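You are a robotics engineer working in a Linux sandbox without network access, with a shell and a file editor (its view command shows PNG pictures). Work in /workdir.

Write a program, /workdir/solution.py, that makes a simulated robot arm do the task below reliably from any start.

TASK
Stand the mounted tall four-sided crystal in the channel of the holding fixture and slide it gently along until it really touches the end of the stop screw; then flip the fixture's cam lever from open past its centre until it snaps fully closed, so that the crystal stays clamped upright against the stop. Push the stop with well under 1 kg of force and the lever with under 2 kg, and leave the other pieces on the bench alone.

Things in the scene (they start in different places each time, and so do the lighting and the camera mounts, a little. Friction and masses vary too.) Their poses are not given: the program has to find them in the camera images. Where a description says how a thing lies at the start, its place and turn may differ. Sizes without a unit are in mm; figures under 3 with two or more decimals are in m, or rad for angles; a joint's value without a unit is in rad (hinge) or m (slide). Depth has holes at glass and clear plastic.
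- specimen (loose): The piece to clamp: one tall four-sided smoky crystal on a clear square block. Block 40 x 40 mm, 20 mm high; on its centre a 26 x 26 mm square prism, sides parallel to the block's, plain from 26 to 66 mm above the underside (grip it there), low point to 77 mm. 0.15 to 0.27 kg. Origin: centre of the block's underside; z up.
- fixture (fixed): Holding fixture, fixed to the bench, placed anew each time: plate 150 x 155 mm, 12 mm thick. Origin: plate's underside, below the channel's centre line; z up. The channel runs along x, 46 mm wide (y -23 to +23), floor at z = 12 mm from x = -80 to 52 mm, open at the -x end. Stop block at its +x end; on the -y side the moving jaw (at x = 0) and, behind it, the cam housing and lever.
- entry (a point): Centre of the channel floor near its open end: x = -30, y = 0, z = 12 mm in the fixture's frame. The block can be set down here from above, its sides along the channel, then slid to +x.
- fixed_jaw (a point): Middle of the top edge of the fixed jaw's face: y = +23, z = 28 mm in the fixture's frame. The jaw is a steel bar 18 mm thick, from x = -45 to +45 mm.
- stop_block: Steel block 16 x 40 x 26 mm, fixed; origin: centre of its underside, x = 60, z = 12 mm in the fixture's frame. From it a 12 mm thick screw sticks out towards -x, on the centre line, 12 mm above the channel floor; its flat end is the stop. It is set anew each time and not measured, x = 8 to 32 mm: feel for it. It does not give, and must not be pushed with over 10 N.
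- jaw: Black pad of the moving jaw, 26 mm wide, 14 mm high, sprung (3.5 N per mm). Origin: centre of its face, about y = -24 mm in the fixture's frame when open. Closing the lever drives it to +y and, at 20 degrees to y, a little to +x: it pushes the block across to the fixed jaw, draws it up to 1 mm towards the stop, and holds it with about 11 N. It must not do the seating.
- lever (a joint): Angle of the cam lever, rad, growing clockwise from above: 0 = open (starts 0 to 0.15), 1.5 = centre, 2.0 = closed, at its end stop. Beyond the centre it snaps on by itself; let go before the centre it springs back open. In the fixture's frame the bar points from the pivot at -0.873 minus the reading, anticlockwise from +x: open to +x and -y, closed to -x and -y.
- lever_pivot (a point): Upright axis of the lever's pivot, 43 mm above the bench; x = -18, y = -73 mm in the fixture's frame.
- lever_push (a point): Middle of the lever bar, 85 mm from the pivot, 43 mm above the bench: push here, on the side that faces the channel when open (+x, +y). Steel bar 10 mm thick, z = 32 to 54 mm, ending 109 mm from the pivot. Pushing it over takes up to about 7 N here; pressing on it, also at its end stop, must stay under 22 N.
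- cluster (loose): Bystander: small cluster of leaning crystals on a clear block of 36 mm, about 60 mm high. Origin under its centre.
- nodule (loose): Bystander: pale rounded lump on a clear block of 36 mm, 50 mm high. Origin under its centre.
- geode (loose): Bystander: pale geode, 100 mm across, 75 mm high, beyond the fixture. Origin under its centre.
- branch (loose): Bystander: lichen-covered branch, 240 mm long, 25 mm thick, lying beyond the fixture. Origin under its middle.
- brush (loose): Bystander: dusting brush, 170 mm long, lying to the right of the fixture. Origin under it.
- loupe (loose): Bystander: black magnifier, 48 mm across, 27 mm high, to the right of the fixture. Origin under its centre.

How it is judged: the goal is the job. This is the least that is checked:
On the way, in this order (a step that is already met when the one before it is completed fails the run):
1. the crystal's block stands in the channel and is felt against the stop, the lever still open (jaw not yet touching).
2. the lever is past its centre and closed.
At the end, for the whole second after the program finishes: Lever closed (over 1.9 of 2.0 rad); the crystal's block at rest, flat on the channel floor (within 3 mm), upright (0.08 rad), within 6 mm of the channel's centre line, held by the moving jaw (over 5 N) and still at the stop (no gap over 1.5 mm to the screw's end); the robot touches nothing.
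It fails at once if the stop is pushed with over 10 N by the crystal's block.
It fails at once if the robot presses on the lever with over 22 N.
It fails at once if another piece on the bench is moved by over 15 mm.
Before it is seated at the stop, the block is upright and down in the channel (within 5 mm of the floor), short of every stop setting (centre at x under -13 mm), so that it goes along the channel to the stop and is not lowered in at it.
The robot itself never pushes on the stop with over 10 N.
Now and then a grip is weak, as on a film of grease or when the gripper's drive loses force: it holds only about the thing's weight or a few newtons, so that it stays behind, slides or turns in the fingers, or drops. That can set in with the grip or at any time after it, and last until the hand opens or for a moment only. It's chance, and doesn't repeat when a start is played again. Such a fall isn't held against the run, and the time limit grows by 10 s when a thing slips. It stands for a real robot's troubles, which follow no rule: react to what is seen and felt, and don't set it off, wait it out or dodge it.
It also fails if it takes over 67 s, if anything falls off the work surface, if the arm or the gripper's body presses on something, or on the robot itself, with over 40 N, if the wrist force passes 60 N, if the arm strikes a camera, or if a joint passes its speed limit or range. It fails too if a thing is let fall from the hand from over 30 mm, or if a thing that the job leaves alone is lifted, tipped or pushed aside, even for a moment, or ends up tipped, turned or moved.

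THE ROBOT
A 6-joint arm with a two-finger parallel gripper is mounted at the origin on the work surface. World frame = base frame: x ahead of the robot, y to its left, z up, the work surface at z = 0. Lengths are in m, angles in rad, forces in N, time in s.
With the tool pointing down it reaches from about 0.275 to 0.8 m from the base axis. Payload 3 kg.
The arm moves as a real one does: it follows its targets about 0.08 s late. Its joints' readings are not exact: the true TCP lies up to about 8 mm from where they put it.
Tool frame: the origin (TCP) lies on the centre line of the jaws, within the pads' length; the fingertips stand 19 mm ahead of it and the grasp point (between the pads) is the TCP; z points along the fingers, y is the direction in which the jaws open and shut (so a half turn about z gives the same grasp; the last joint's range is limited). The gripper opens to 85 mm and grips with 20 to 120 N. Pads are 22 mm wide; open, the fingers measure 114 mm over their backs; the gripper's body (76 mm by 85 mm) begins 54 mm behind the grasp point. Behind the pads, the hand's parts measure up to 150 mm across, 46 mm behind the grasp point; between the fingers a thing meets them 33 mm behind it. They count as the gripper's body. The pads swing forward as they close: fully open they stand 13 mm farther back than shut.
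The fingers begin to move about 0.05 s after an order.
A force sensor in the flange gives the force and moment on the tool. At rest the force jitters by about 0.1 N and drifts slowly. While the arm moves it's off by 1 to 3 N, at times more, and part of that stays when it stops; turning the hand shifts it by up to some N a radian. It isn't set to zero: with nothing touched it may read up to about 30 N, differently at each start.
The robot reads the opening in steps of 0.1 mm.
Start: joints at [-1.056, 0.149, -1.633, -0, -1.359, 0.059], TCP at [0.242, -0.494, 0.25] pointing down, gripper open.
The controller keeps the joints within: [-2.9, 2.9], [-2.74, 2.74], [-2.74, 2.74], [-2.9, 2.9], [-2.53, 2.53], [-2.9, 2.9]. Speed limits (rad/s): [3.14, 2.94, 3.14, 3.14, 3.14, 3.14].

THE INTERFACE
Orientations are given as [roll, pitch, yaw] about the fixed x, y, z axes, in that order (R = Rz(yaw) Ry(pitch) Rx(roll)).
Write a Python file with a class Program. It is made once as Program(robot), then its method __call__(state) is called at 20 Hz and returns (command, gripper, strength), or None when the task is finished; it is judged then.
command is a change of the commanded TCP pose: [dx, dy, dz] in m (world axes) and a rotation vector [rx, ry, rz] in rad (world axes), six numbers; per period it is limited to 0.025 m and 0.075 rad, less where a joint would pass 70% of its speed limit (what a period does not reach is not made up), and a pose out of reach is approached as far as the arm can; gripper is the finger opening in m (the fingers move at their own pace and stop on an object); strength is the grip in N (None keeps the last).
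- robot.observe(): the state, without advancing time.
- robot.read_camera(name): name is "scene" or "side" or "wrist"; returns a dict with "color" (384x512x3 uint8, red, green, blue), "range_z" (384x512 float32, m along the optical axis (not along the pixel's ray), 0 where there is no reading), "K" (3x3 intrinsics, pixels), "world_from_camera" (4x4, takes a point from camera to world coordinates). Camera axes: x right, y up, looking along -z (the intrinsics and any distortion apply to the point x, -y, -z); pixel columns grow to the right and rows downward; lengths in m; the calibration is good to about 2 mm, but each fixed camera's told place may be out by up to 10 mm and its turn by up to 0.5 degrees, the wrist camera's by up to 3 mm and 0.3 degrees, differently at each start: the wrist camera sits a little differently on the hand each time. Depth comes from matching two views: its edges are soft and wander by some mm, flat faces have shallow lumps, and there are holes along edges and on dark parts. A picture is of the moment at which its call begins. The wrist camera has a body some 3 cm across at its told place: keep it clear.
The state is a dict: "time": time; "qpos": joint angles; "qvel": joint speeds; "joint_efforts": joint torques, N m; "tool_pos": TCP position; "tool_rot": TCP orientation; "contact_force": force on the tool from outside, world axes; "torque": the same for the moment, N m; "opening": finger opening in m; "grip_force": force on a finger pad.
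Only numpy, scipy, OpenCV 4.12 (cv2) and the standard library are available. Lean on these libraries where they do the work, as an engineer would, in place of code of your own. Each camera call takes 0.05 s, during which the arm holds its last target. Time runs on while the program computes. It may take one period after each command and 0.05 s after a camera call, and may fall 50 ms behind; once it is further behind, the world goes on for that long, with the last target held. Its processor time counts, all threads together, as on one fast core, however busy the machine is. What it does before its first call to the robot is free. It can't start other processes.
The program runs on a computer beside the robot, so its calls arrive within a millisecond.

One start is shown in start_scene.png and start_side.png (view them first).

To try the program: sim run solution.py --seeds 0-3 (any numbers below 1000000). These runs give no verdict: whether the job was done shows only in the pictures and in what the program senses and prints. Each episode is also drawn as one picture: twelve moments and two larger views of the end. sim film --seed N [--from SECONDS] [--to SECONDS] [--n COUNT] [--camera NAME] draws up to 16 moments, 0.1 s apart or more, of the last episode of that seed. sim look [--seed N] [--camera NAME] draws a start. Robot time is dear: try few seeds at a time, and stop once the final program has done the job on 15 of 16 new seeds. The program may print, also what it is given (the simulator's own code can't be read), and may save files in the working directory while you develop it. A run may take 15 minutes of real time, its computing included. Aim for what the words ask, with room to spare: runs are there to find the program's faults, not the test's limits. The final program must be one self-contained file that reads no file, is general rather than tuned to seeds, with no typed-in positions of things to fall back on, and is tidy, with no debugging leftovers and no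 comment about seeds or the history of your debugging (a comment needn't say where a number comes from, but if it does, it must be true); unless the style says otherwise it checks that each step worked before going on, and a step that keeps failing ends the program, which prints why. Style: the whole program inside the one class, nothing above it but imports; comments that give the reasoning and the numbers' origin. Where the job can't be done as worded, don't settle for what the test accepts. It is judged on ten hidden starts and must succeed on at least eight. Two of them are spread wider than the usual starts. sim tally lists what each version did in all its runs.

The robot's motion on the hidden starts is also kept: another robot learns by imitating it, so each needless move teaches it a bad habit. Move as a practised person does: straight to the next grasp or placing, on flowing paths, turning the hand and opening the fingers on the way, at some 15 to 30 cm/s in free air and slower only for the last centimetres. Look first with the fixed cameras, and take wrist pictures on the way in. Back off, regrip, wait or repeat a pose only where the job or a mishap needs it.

View /workdir/start_scene.png

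View /workdir/start_side.png

```bash
cd /workdir; ls -la; sim --help; sim run --help; sim film --help; sim look --help; nproc; python3 -c "import cv2,scipy,numpy;print(cv2.__version__,scipy.__version__,numpy.__version__)"; python3 -c "import matplotlib"
```

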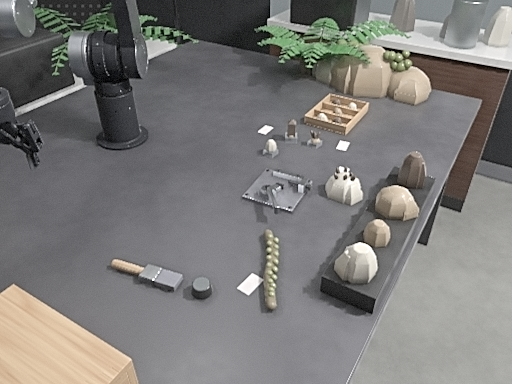

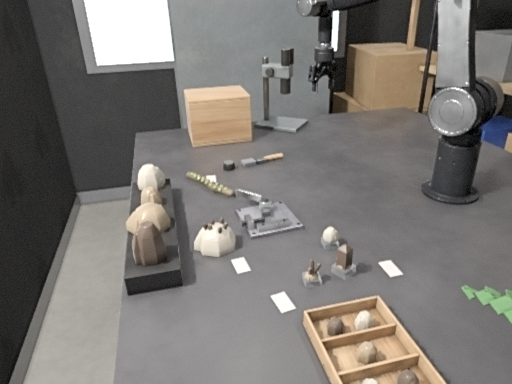

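```text
total 556
drwxr-xr-x  3 agent agent   4096 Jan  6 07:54 .
drwxr-xr-x 23 root  root    4096 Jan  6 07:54 ..
drwxr-xr-x  2 agent agent   4096 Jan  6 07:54 pics
-rw-r--r--  1 agent agent 291485 Jan  1  1970 start_scene.png
-rw-r--r--  1 agent agent 258485 Jan  1  1970 start_side.png
usage: sim [-h] {run,look,film,tally} ...

positional arguments:
  {run,look,film,tally}

options:
  -h, --help            show this help message and exit
usage: sim run [-h] [--seeds SEEDS] [--film] program

positional arguments:
  program

options:
  -h, --help     show this help message and exit
  --seeds SEEDS
  --film
usage: sim film [-h] [--seed SEED] [--from START] [--to STOP] [--n N]
                [--camera CAMERA]

options:
  -h, --help       show this help message and exit
  --seed SEED
  --from START
  --to STOP
  --n N
  --camera CAMERA
usage: sim look [-h] [--seed SEED] [--camera CAMERA]

options:
  -h, --help       show this help message and exit
  --seed SEED
  --camera CAMERA
4
4.12.0 1.16.1 2.3.5
Traceback (most recent call last):
  File "<string>", line 1, in <module>
    import matplotlib
ModuleNotFoundError: No module named 'matplotlib'
```

```bash
cd /workdir; mkdir -p d; cat > probe.py <<'E'
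import numpy as np, pickle, time
class Program:
    def __init__(s, robot):
        s.r=robot
    def __call__(s, st):
        d={n:s.r.read_camera(n) for n in ("scene","side","wrist")}
        d['st']=st
        print(st)
        for n in ("scene","side","wrist"): print(n,d[n]['K'],d[n]['world_from_camera'].round(3), d[n].keys())
        pickle.dump(d,open('d/p_%d.pkl'%(time.time()*1000),'wb'))
        return None
E
sim run probe.py --seeds 0-5; ls d pics
```

```text
seed 0: ran (1.45 s)
  peaks (forces smoothed over 0.04 s; joint_speed as a share of its limit): {'wrist_N': 0.03, 'joint_speed': 0.0}
  printed:
    {'time': 0.0, 'qpos': array([-1.05610805e+00,  1.49608308e-01, -1.63352724e+00,  8.23605290e-05,
           -1.35949633e+00,  5.88797742e-02]), 'qvel': array([ 0.00066255, -0.00037875, -0.00172659,  0.0001885 , -0.00062179,
           -0.00026199]), 'joint_efforts': array([ 2.26142252e-02, -2.55571911e+01,  2.00955290e+01, -7.15989257e-01,
           -2.89800494e-02,  1.08236588e-02]), 'tool_pos': array([ 0.24202154, -0.49364334,  0.24975695]), 'tool_rot': array([-3.14157344e+00,  1.04216144e-03, -1.11500513e+00]), 'contact_force': array([  4.29882692,   7.95334619, -13.30214314]), 'torque': array([ 0.24306839, -0.02346694,  0.06526532]), 'grip_force': 0.0, 'opening': 0.08536200000000001}
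    scene [[443.75067758   0.         261.76435287]
     [  0.         443.75067758 189.02578729]
     [  0.           0.           1.        ]] [[ 0.884 -0.269  0.381  1.058]
     [ 0.467  0.51  -0.723 -0.906]
     [ 0.     0.817  0.577  0.751]
     [ 0.     0.     0.     1.   ]] dict_keys(['color', 'range_z', 'K', 'world_from_camera'])
    side [[398.92570609   0.         261.62864523]
     [  0.         398.92570609 191.15194368]
     [  0.           0.           1.        ]] [[-0.973 -0.084  0.216  0.862]
     [ 0.231 -0.438  0.869  0.944]
     [ 0.022  0.895  0.445  0.562]
     [ 0.     0.     0.     1.   ]] dict_keys(['color', 'range_z', 'K', 'world_from_camera'])
    wrist [[286.02286781   0.         258.38363919]
     [  0.         286.02286781 197.34818238]
     [  0.           0.           1.        ]] [[-0.898  0.422  0.123  0.251]
     [-0.44  -0.863 -0.247 -0.568]
     [ 0.001 -0.276  0.961  0.373]
     [ 0.     0.     0.     1.   ]] dict_keys(['color', 'range_z', 'K', 'world_from_camera'])
seed 1: ran (1.45 s)
  peaks (forces smoothed over 0.04 s; joint_speed as a share of its limit): {'wrist_N': 0.03, 'joint_speed': 0.0}
  printed:
    {'time': 0.0, 'qpos': array([-1.05609857e+00,  1.49617001e-01, -1.63354047e+00,  7.29181080e-05,
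           -1.35949365e+00,  5.89048656e-02]), 'qvel': array([-0.0002722 ,  0.00028018, -0.00152723,  0.00069482,  0.00197933,
            0.00091745]), 'joint_efforts': array([ 2.85249011e-02, -2.55929329e+01,  2.01090192e+01, -7.11941454e-01,
            1.13943944e-03,  2.53031982e-02]), 'tool_pos': array([ 0.24202148, -0.49363826,  0.24974612]), 'tool_rot': array([-3.14158381e+00,  1.06082811e-03, -1.11501876e+00]), 'contact_force': array([ 1.09901621, -7.80246917, -3.43608174]), 'torque': array([ 0.02207261,  0.00911713, -0.00258881]), 'grip_force': 0.0, 'opening': 0.08536200000000001}
    scene [[443.75067758   0.         261.76435287]
     [  0.         443.75067758 189.02578729]
     [  0.           0.           1.        ]] [[ 0.886 -0.26   0.384  1.063]
     [ 0.463  0.484 -0.743 -0.929]
     [ 0.008  0.836  0.549  0.71 ]
     [ 0.     0.     0.     1.   ]] dict_keys(['color', 'range_z', 'K', 'world_from_camera'])
    side [[398.92570609   0.         261.62864523]
     [  0.         398.92570609 191.15194368]
     [  0.           0.           1.        ]] [[-0.967 -0.132  0.219  0.861]
     [ 0.255 -0.432  0.865  0.958]
     [-0.019  0.892  0.451  0.578]
     [ 0.     0.     0.     1.   ]] dict_keys(['color', 'range_z', 'K', 'world_from_camera'])
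    wrist [[286.02286781   0.         258.38363919]
     [  0.         286.02286781 197.34818238]
     [  0.           0.           1.        ]] [[-0.898  0.422  0.123  0.251]
     [-0.44  -0.863 -0.247 -0.568]
     [ 0.001 -0.276  0.961  0.373]
     [ 0.     0.     0.     1.   ]] dict_keys(['color', 'range_z', 'K', 'world_from_camera'])
seed 2: ran (1.45 s)
  peaks (forces smoothed over 0.04 s; joint_speed as a share of its limit): {'wrist_N': 0.03, 'joint_speed': 0.0}
  printed:
    {'time': 0.0, 'qpos': array([-1.05608580e+00,  1.49617326e-01, -1.63353437e+00,  8.14759199e-05,
           -1.35950397e+00,  5.89124760e-02]), 'qvel': array([-0.00044076, -0.00056377,  0.00048665,  0.00123879,  0.00132435,
           -0.00125592]), 'joint_efforts': array([ 2.27121418e-02, -2.56169589e+01,  2.00944638e+01, -7.16532624e-01,
           -2.65068353e-02, -1.97127689e-02]), 'tool_pos': array([ 0.24202961, -0.49363332,  0.24974853]), 'tool_rot': array([-3.14157573e+00,  1.06585728e-03, -1.11501539e+00]), 'contact_force': array([ -0.32417474,  -2.79209062, -11.47417068]), 'torque': array([ 0.08724426, -0.16493737,  0.03868723]), 'grip_force': 0.0, 'opening': 0.08536200000000001}
    scene [[443.75067758   0.         261.76435287]
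     [  0.         443.75067758 189.02578729]
     [  0.           0.           1.        ]] [[ 0.884 -0.255  0.393  1.076]
     [ 0.468  0.518 -0.716 -0.896]
     [-0.021  0.816  0.577  0.732]
     [ 0.     0.     0.     1.   ]] dict_keys(['color', 'range_z', 'K', 'world_from_camera'])
    side [[398.92570609   0.         261.62864523]
     [  0.         398.92570609 191.15194368]
     [  0.           0.           1.        ]] [[-0.975 -0.1    0.196  0.86 ]
     [ 0.22  -0.456  0.862  0.964]
     [ 0.003  0.885  0.467  0.601]
     [ 0.     0.     0.     1.   ]] dict_keys(['color', 'range_z', 'K', 'world_from_camera'])
    wrist [[286.02286781   0.         258.38363919]
     [  0.         286.02286781 197.34818238]
     [  0.           0.           1.        ]] [[-0.898  0.422  0.123  0.251]
     [-0.44  -0.863 -0.247 -0.568]
     [ 0.001 -0.276  0.961  0.373]
     [ 0.     0.     0.     1.   ]] dict_keys(['color', 'range_z', 'K', 'world_from_camera'])
seed 3: ran (1.45 s)
  peaks (forces smoothed over 0.04 s; joint_speed as a share of its limit): {'wrist_N': 0.03, 'joint_speed': 0.0}
  printed:
    {'time': 0.0, 'qpos': array([-1.05609500e+00,  1.49615619e-01, -1.63354384e+00,  8.03978863e-05,
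           -1.35948089e+00,  5.88998672e-02]), 'qvel': array([-0.00066337,  0.00071728, -0.00022501,  0.00150786,  0.00023827,
           -0.00093849]), 'joint_efforts': array([-1.00661906e-04, -2.56573251e+01,  2.00883233e+01, -6.85953486e-01,
           -1.36447736e-02, -3.98771235e-03]), 'tool_pos': array([ 0.24202634, -0.49363843,  0.24974485]), 'tool_rot': array([-3.14157587e+00,  1.05050138e-03, -1.11501176e+00]), 'contact_force': array([3.82100491, 0.13783392, 0.65606285]), 'torque': array([-0.00893096, -0.0496275 ,  0.03457978]), 'grip_force': 0.0, 'opening': 0.08536200000000001}
    scene [[443.75067758   0.         261.76435287]
     [  0.         443.75067758 189.02578729]
     [  0.           0.           1.        ]] [[ 0.88  -0.272  0.389  1.077]
     [ 0.475  0.511 -0.716 -0.912]
     [-0.004  0.815  0.579  0.735]
     [ 0.     0.     0.     1.   ]] dict_keys(['color', 'range_z', 'K', 'world_from_camera'])
    side [[398.92570609   0.         261.62864523]
     [  0.         398.92570609 191.15194368]
     [  0.           0.           1.        ]] [[-0.973 -0.092  0.211  0.842]
     [ 0.23  -0.41   0.883  0.972]
     [ 0.005  0.907  0.42   0.565]
     [ 0.     0.     0.     1.   ]] dict_keys(['color', 'range_z', 'K', 'world_from_camera'])
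    wrist [[286.02286781   0.         258.38363919]
     [  0.         286.02286781 197.34818238]
     [  0.           0.           1.        ]] [[-0.898  0.422  0.123  0.251]
     [-0.44  -0.863 -0.247 -0.568]
     [ 0.001 -0.276  0.961  0.373]
     [ 0.     0.     0.     1.   ]] dict_keys(['color', 'range_z', 'K', 'world_from_camera'])
seed 4: ran (1.45 s)
  peaks (forces smoothed over 0.04 s; joint_speed as a share of its limit): {'wrist_N': 0.03, 'joint_speed': 0.0}
  printed:
    {'time': 0.0, 'qpos': array([-1.05609633e+00,  1.49617401e-01, -1.63353704e+00,  8.80042287e-05,
           -1.35949167e+00,  5.88992206e-02]), 'qvel': array([-1.61122845e-04,  3.61989327e-04, -7.57419540e-04,  1.47710036e-04,
           -1.18588195e-04,  5.95498930e-05]), 'joint_efforts': array([ 1.79587032e-02, -2.56381071e+01,  2.00882012e+01, -7.05723720e-01,
           -5.08826872e-02, -1.49943533e-02]), 'tool_pos': array([ 0.24202732, -0.49363712,  0.24974684]), 'tool_rot': array([-3.14156879e+00,  1.05670328e-03, -1.11501404e+00]), 'contact_force': array([-9.68335857, -0.94925807, -2.84896462]), 'torque': array([-0.04363898,  0.26224335,  0.07227658]), 'grip_force': 0.0, 'opening': 0.08536200000000001}
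    scene [[443.75067758   0.         261.76435287]
     [  0.         443.75067758 189.02578729]
     [  0.           0.           1.        ]] [[ 0.875 -0.262  0.408  1.073]
     [ 0.485  0.498 -0.719 -0.888]
     [-0.015  0.827  0.562  0.738]
     [ 0.     0.     0.     1.   ]] dict_keys(['color', 'range_z', 'K', 'world_from_camera'])
    side [[398.92570609   0.         261.62864523]
     [  0.         398.92570609 191.15194368]
     [  0.           0.           1.        ]] [[-0.962 -0.117  0.248  0.877]
     [ 0.274 -0.441  0.854  0.928]
     [ 0.01   0.89   0.456  0.592]
     [ 0.     0.     0.     1.   ]] dict_keys(['color', 'range_z', 'K', 'world_from_camera'])
    wrist [[286.02286781   0.         258.38363919]
     [  0.         286.02286781 197.34818238]
     [  0.           0.           1.        ]] [[-0.898  0.422  0.123  0.251]
     [-0.44  -0.863 -0.247 -0.568]
     [ 0.001 -0.276  0.961  0.373]
     [ 0.     0.     0.     1.   ]] dict_keys(['color', 'range_z', 'K', 'world_from_camera'])
seed 5: ran (1.45 s)
  peaks (forces smoothed over 0.04 s; joint_speed as a share of its limit): {'wrist_N': 0.03, 'joint_speed': 0.0}
  printed:
    {'time': 0.0, 'qpos': array([-1.05609428e+00,  1.49607342e-01, -1.63353951e+00,  6.59316821e-05,
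           -1.35948987e+00,  5.88873011e-02]), 'qvel': array([ 0.00035392,  0.00146848, -0.00103194, -0.00045539,  0.0009219 ,
           -0.00028324]), 'joint_efforts': array([ 2.06547662e-02, -2.56880626e+01,  2.00609007e+01, -6.93160954e-01,
           -5.81981985e-02,  1.26106411e-02]), 'tool_pos': array([ 0.24202275, -0.4936399 ,  0.24975224]), 'tool_rot': array([-3.14158976e+00,  1.04605507e-03, -1.11499544e+00]), 'contact_force': array([ 1.69144444, -9.30795572, -1.86646823]), 'torque': array([-0.64577071, -0.07133791, -0.23718156]), 'grip_force': 0.0, 'opening': 0.08536200000000001}
    scene [[443.75067758   0.         261.76435287]
     [  0.         443.75067758 189.02578729]
     [  0.           0.           1.        ]] [[ 0.883 -0.276  0.378  1.067]
     [ 0.468  0.496 -0.731 -0.917]
     [ 0.014  0.823  0.568  0.737]
     [ 0.     0.     0.     1.   ]] dict_keys(['color', 'range_z', 'K', 'world_from_camera'])
    side [[398.92570609   0.         261.62864523]
     [  0.         398.92570609 191.15194368]
     [  0.           0.           1.        ]] [[-0.97  -0.128  0.207  0.842]
     [ 0.242 -0.424  0.873  0.955]
     [-0.024  0.897  0.442  0.584]
     [ 0.     0.     0.     1.   ]] dict_keys(['color', 'range_z', 'K', 'world_from_camera'])
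    wrist [[286.02286781   0.         258.38363919]
     [  0.         286.02286781 197.34818238]
     [  0.           0.           1.        ]] [[-0.898  0.422  0.123  0.251]
     [-0.44  -0.863 -0.247 -0.568]
     [ 0.001 -0.276  0.961  0.373]
     [ 0.     0.     0.     1.   ]] dict_keys(['color', 'range_z', 'K', 'world_from_camera'])
6 run
d:
p_1799222125348.pkl
p_1799222125367.pkl
p_1799222125368.pkl
p_1799222125413.pkl
p_1799222128539.pkl
p_1799222128593.pkl

pics:
```

```bash
cd /workdir; cat > u.py <<'E'
import numpy as np, cv2, pickle, glob
def cloud(c):
    K=c['K'];z=c['range_z'];v,u=np.mgrid[:z.shape[0],:z.shape[1]]
    p=np.stack([(u-K[0,2])/K[0,0]*z,-(v-K[1,2])/K[1,1]*z,-z],-1)
    T=c['world_from_camera'];return p@T[:3,:3].T+T[:3,3], z>0
def top(c,x0=.25,x1=.85,y0=-.35,y1=.45,res=.002,zmax=.08):
    P,ok=cloud(c);P=P[ok];col=c['color'][ok][:,::-1]
    o=np.argsort(P[:,2]);P=P[o];col=col[o]
    W=int((y1-y0)/res);H=int((x1-x0)/res)
    i=((x1-P[:,0])/res).astype(int);j=((y1-P[:,1])/res).astype(int)
    m=(i>=0)&(i<H)&(j>=0)&(j<W)&(P[:,2]<.15)
    a=np.zeros((H,W,3),np.uint8);b=a.copy()
    a[i[m],j[m]]=col[m]
    b[i[m],j[m]]=cv2.applyColorMap(np.clip((P[m,2]+.01)/(zmax+.01)*255,0,255).astype(np.uint8)[:,None],cv2.COLORMAP_TURBO)[:,0]
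    return a,b
def hmap(c,zmax=.08):
    P,ok=cloud(c)
    h=cv2.applyColorMap(np.clip((P[...,2]+.01)/(zmax+.01)*255,0,255).astype(np.uint8),cv2.COLORMAP_TURBO);h[~ok]=0
    return h
def proj(c,p):
    T=c['world_from_camera'];q=(np.array(p)-T[:3,3])@T[:3,:3];K=c['K']
    return np.stack([K[0,2]+K[0,0]*q[...,0]/-q[...,2],K[1,2]-K[1,1]*q[...,1]/-q[...,2]],-1)
E
python3 -c "
from u import *
rows=[]
for f in sorted(glob.glob('d/p_*')):
    d=pickle.load(open(f,'rb'));r=[]
    for n in ('scene','side'):
        c=d[n];u,v=proj(c,[.56,.1,0]).astype(int)
        for im in (c['color'][...,::-1],hmap(c)):
            r.append(cv2.resize(im[v-70:v+60,u-110:u+110],None,fx=2,fy=2,interpolation=cv2.INTER_CUBIC))
    rows.append(np.hstack(r))
cv2.imwrite('a.png',np.vstack(rows))
"
```

View /workdir/a.png

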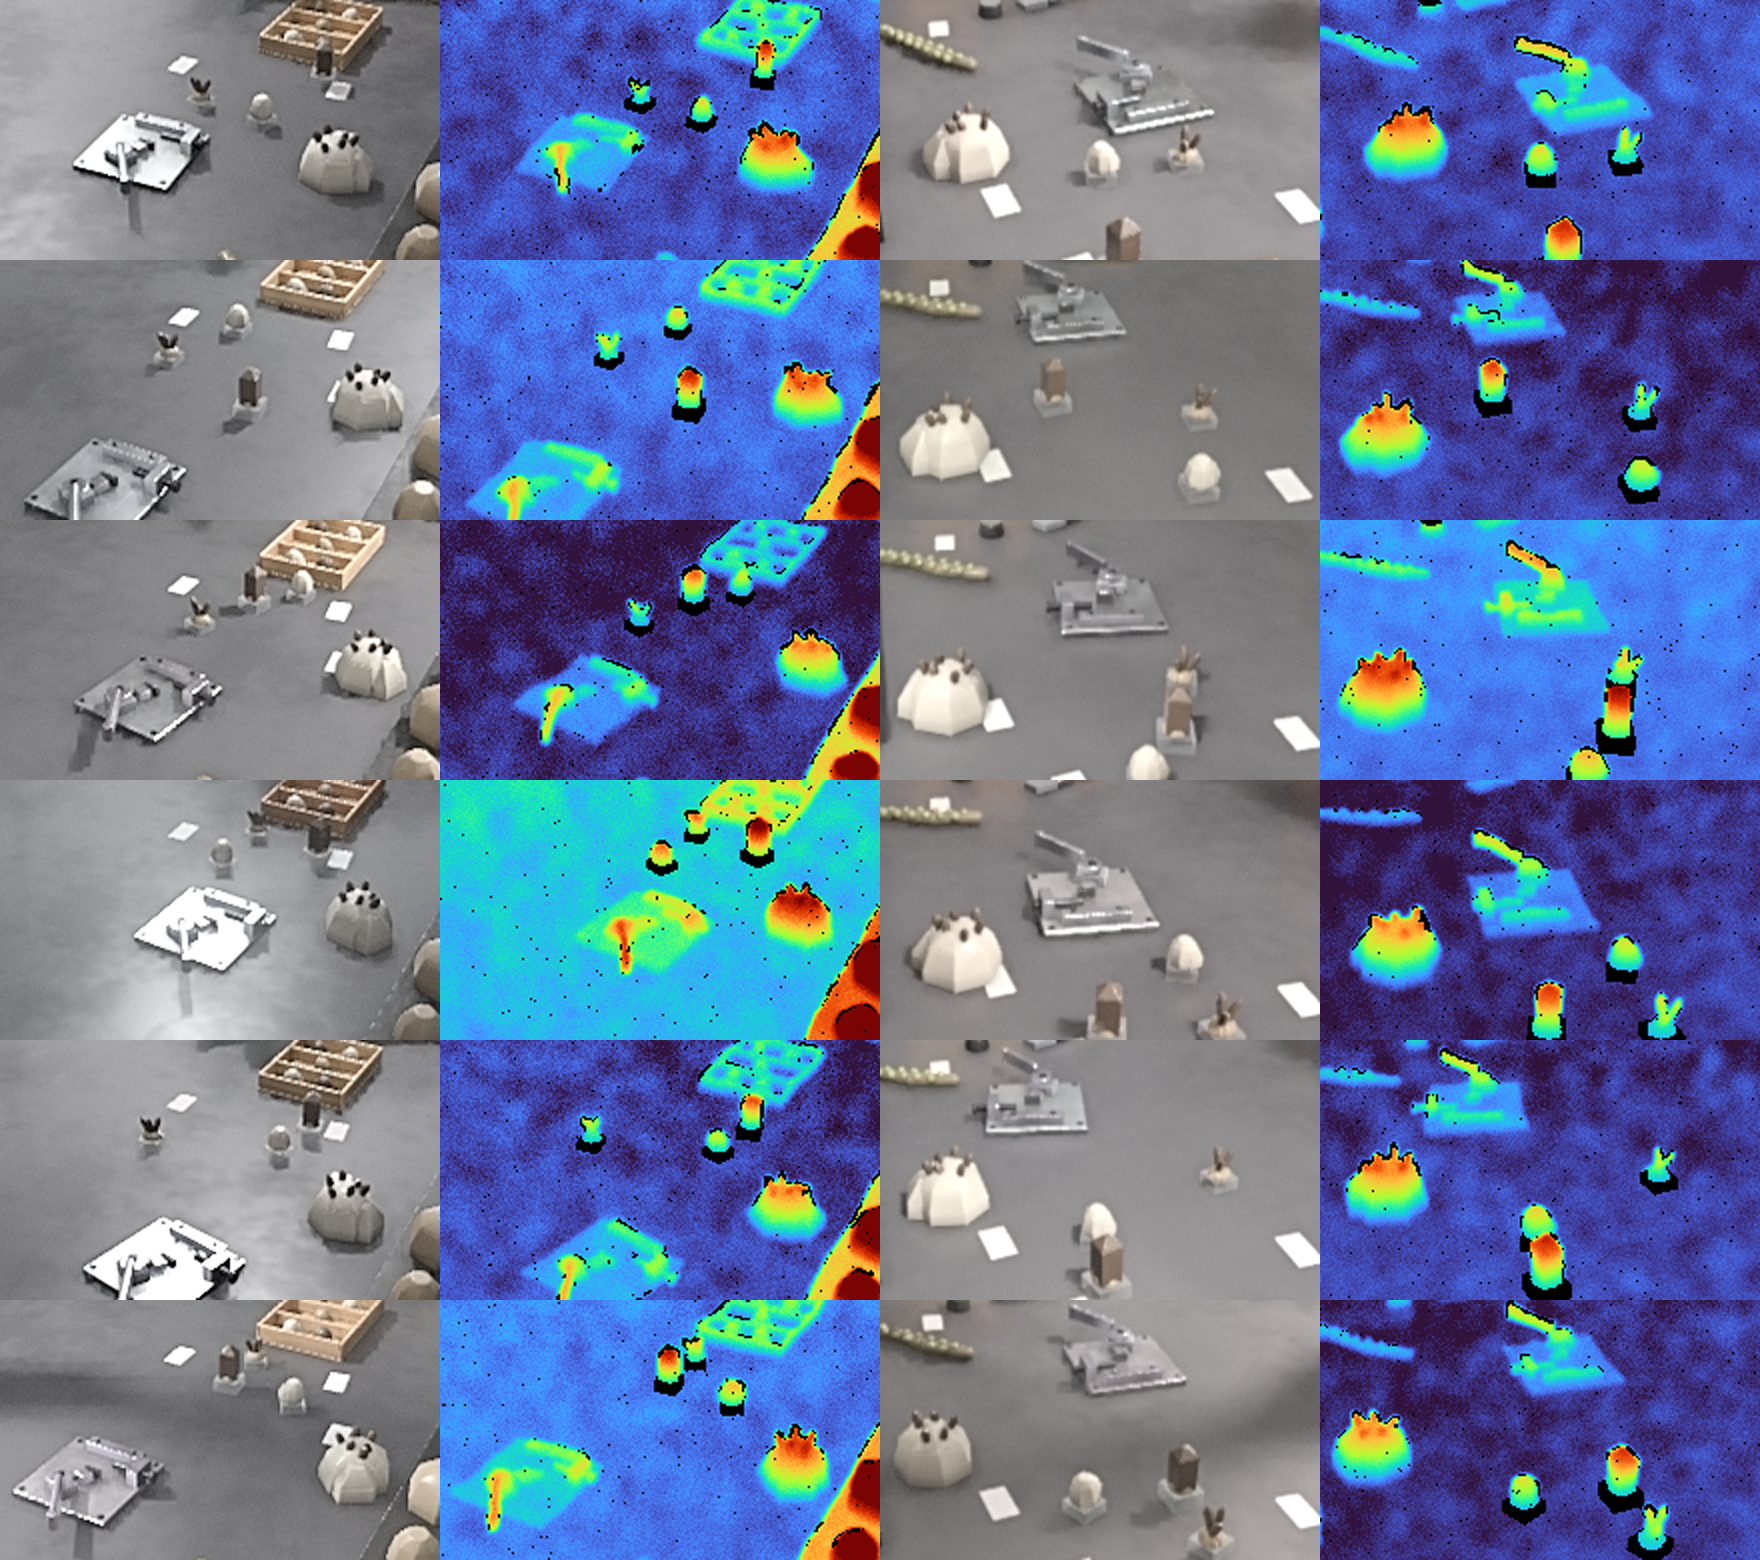

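```bash
cd /workdir; cat >> u.py <<'E'
def level(c):
    P,ok=cloud(c);Q=P[::3,::3][ok[::3,::3]]
    Q=Q[(Q[:,0]>.25)&(Q[:,0]<.8)&(abs(Q[:,1])<.45)&(abs(Q[:,2])<.05)]
    A=np.c_[Q[:,:2],np.ones(len(Q))];w=np.array([0,0,np.median(Q[:,2])])
    for t in (.012,.006,.004,.004):
        m=abs(A@w-Q[:,2])<t;w=np.linalg.lstsq(A[m],Q[m,2],rcond=None)[0]
    return w,(A@w-Q[:,2])[m].std()
E
python3 -c "
from u import *
rows=[]
for f in sorted(glob.glob('d/p_*')):
    d=pickle.load(open(f,'rb'));r=[]
    for n in ('scene','side'):
        c=d[n];w,s=level(c);print(n,w.round(4),s,w@[.55,.1,1])
        c['world_from_camera'][2,3]-=w@[.55,.1,1]
        a,b=top(c,res=.003,x0=.2,x1=.9,y0=-.45,y1=.5);r.append(b)
    rows.append(np.vstack(r))
cv2.imwrite('a.png',cv2.resize(np.vstack([np.hstack(rows[:3]),np.hstack(rows[3:])]),None,fx=2,fy=2,interpolation=0))
"
```

View /workdir/a.png

```text
scene [ 0.0007  0.0016 -0.0028] 0.001815165473604407 -0.002194375534498706
side [-0.0035 -0.0014 -0.0007] 0.0016542785611625335 -0.0027682178336190916
scene [0.0004 0.0076 0.0004] 0.0017971966476291986 0.0013535793480014438
side [ 0.0065  0.0037 -0.0094] 0.0016221655666082183 -0.005421650341636699
scene [ 0.0041 -0.0037 -0.0089] 0.0017398530191409173 -0.006994785767375632
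side [ 0.0011 -0.0078  0.0044] 0.0015803620575929938 0.004203358269470307
scene [-0.0037  0.0052  0.0154] 0.0017839657099949877 0.013828724555016082
side [-0.0069  0.0045 -0.0033] 0.0015609200075522177 -0.006605601517006348
scene [-0.002  -0.0057 -0.0017] 0.0017424414368486844 -0.0034313839593027814
side [ 0.0028  0.005  -0.0061] 0.0016372487744746457 -0.004057980229125296
scene [-0.0074 -0.0024  0.0077] 0.0017467126628951473 0.003403199003542033
side [-0.0051  0.0044 -0.0034] 0.001635171692700643 -0.005785973066619459
```

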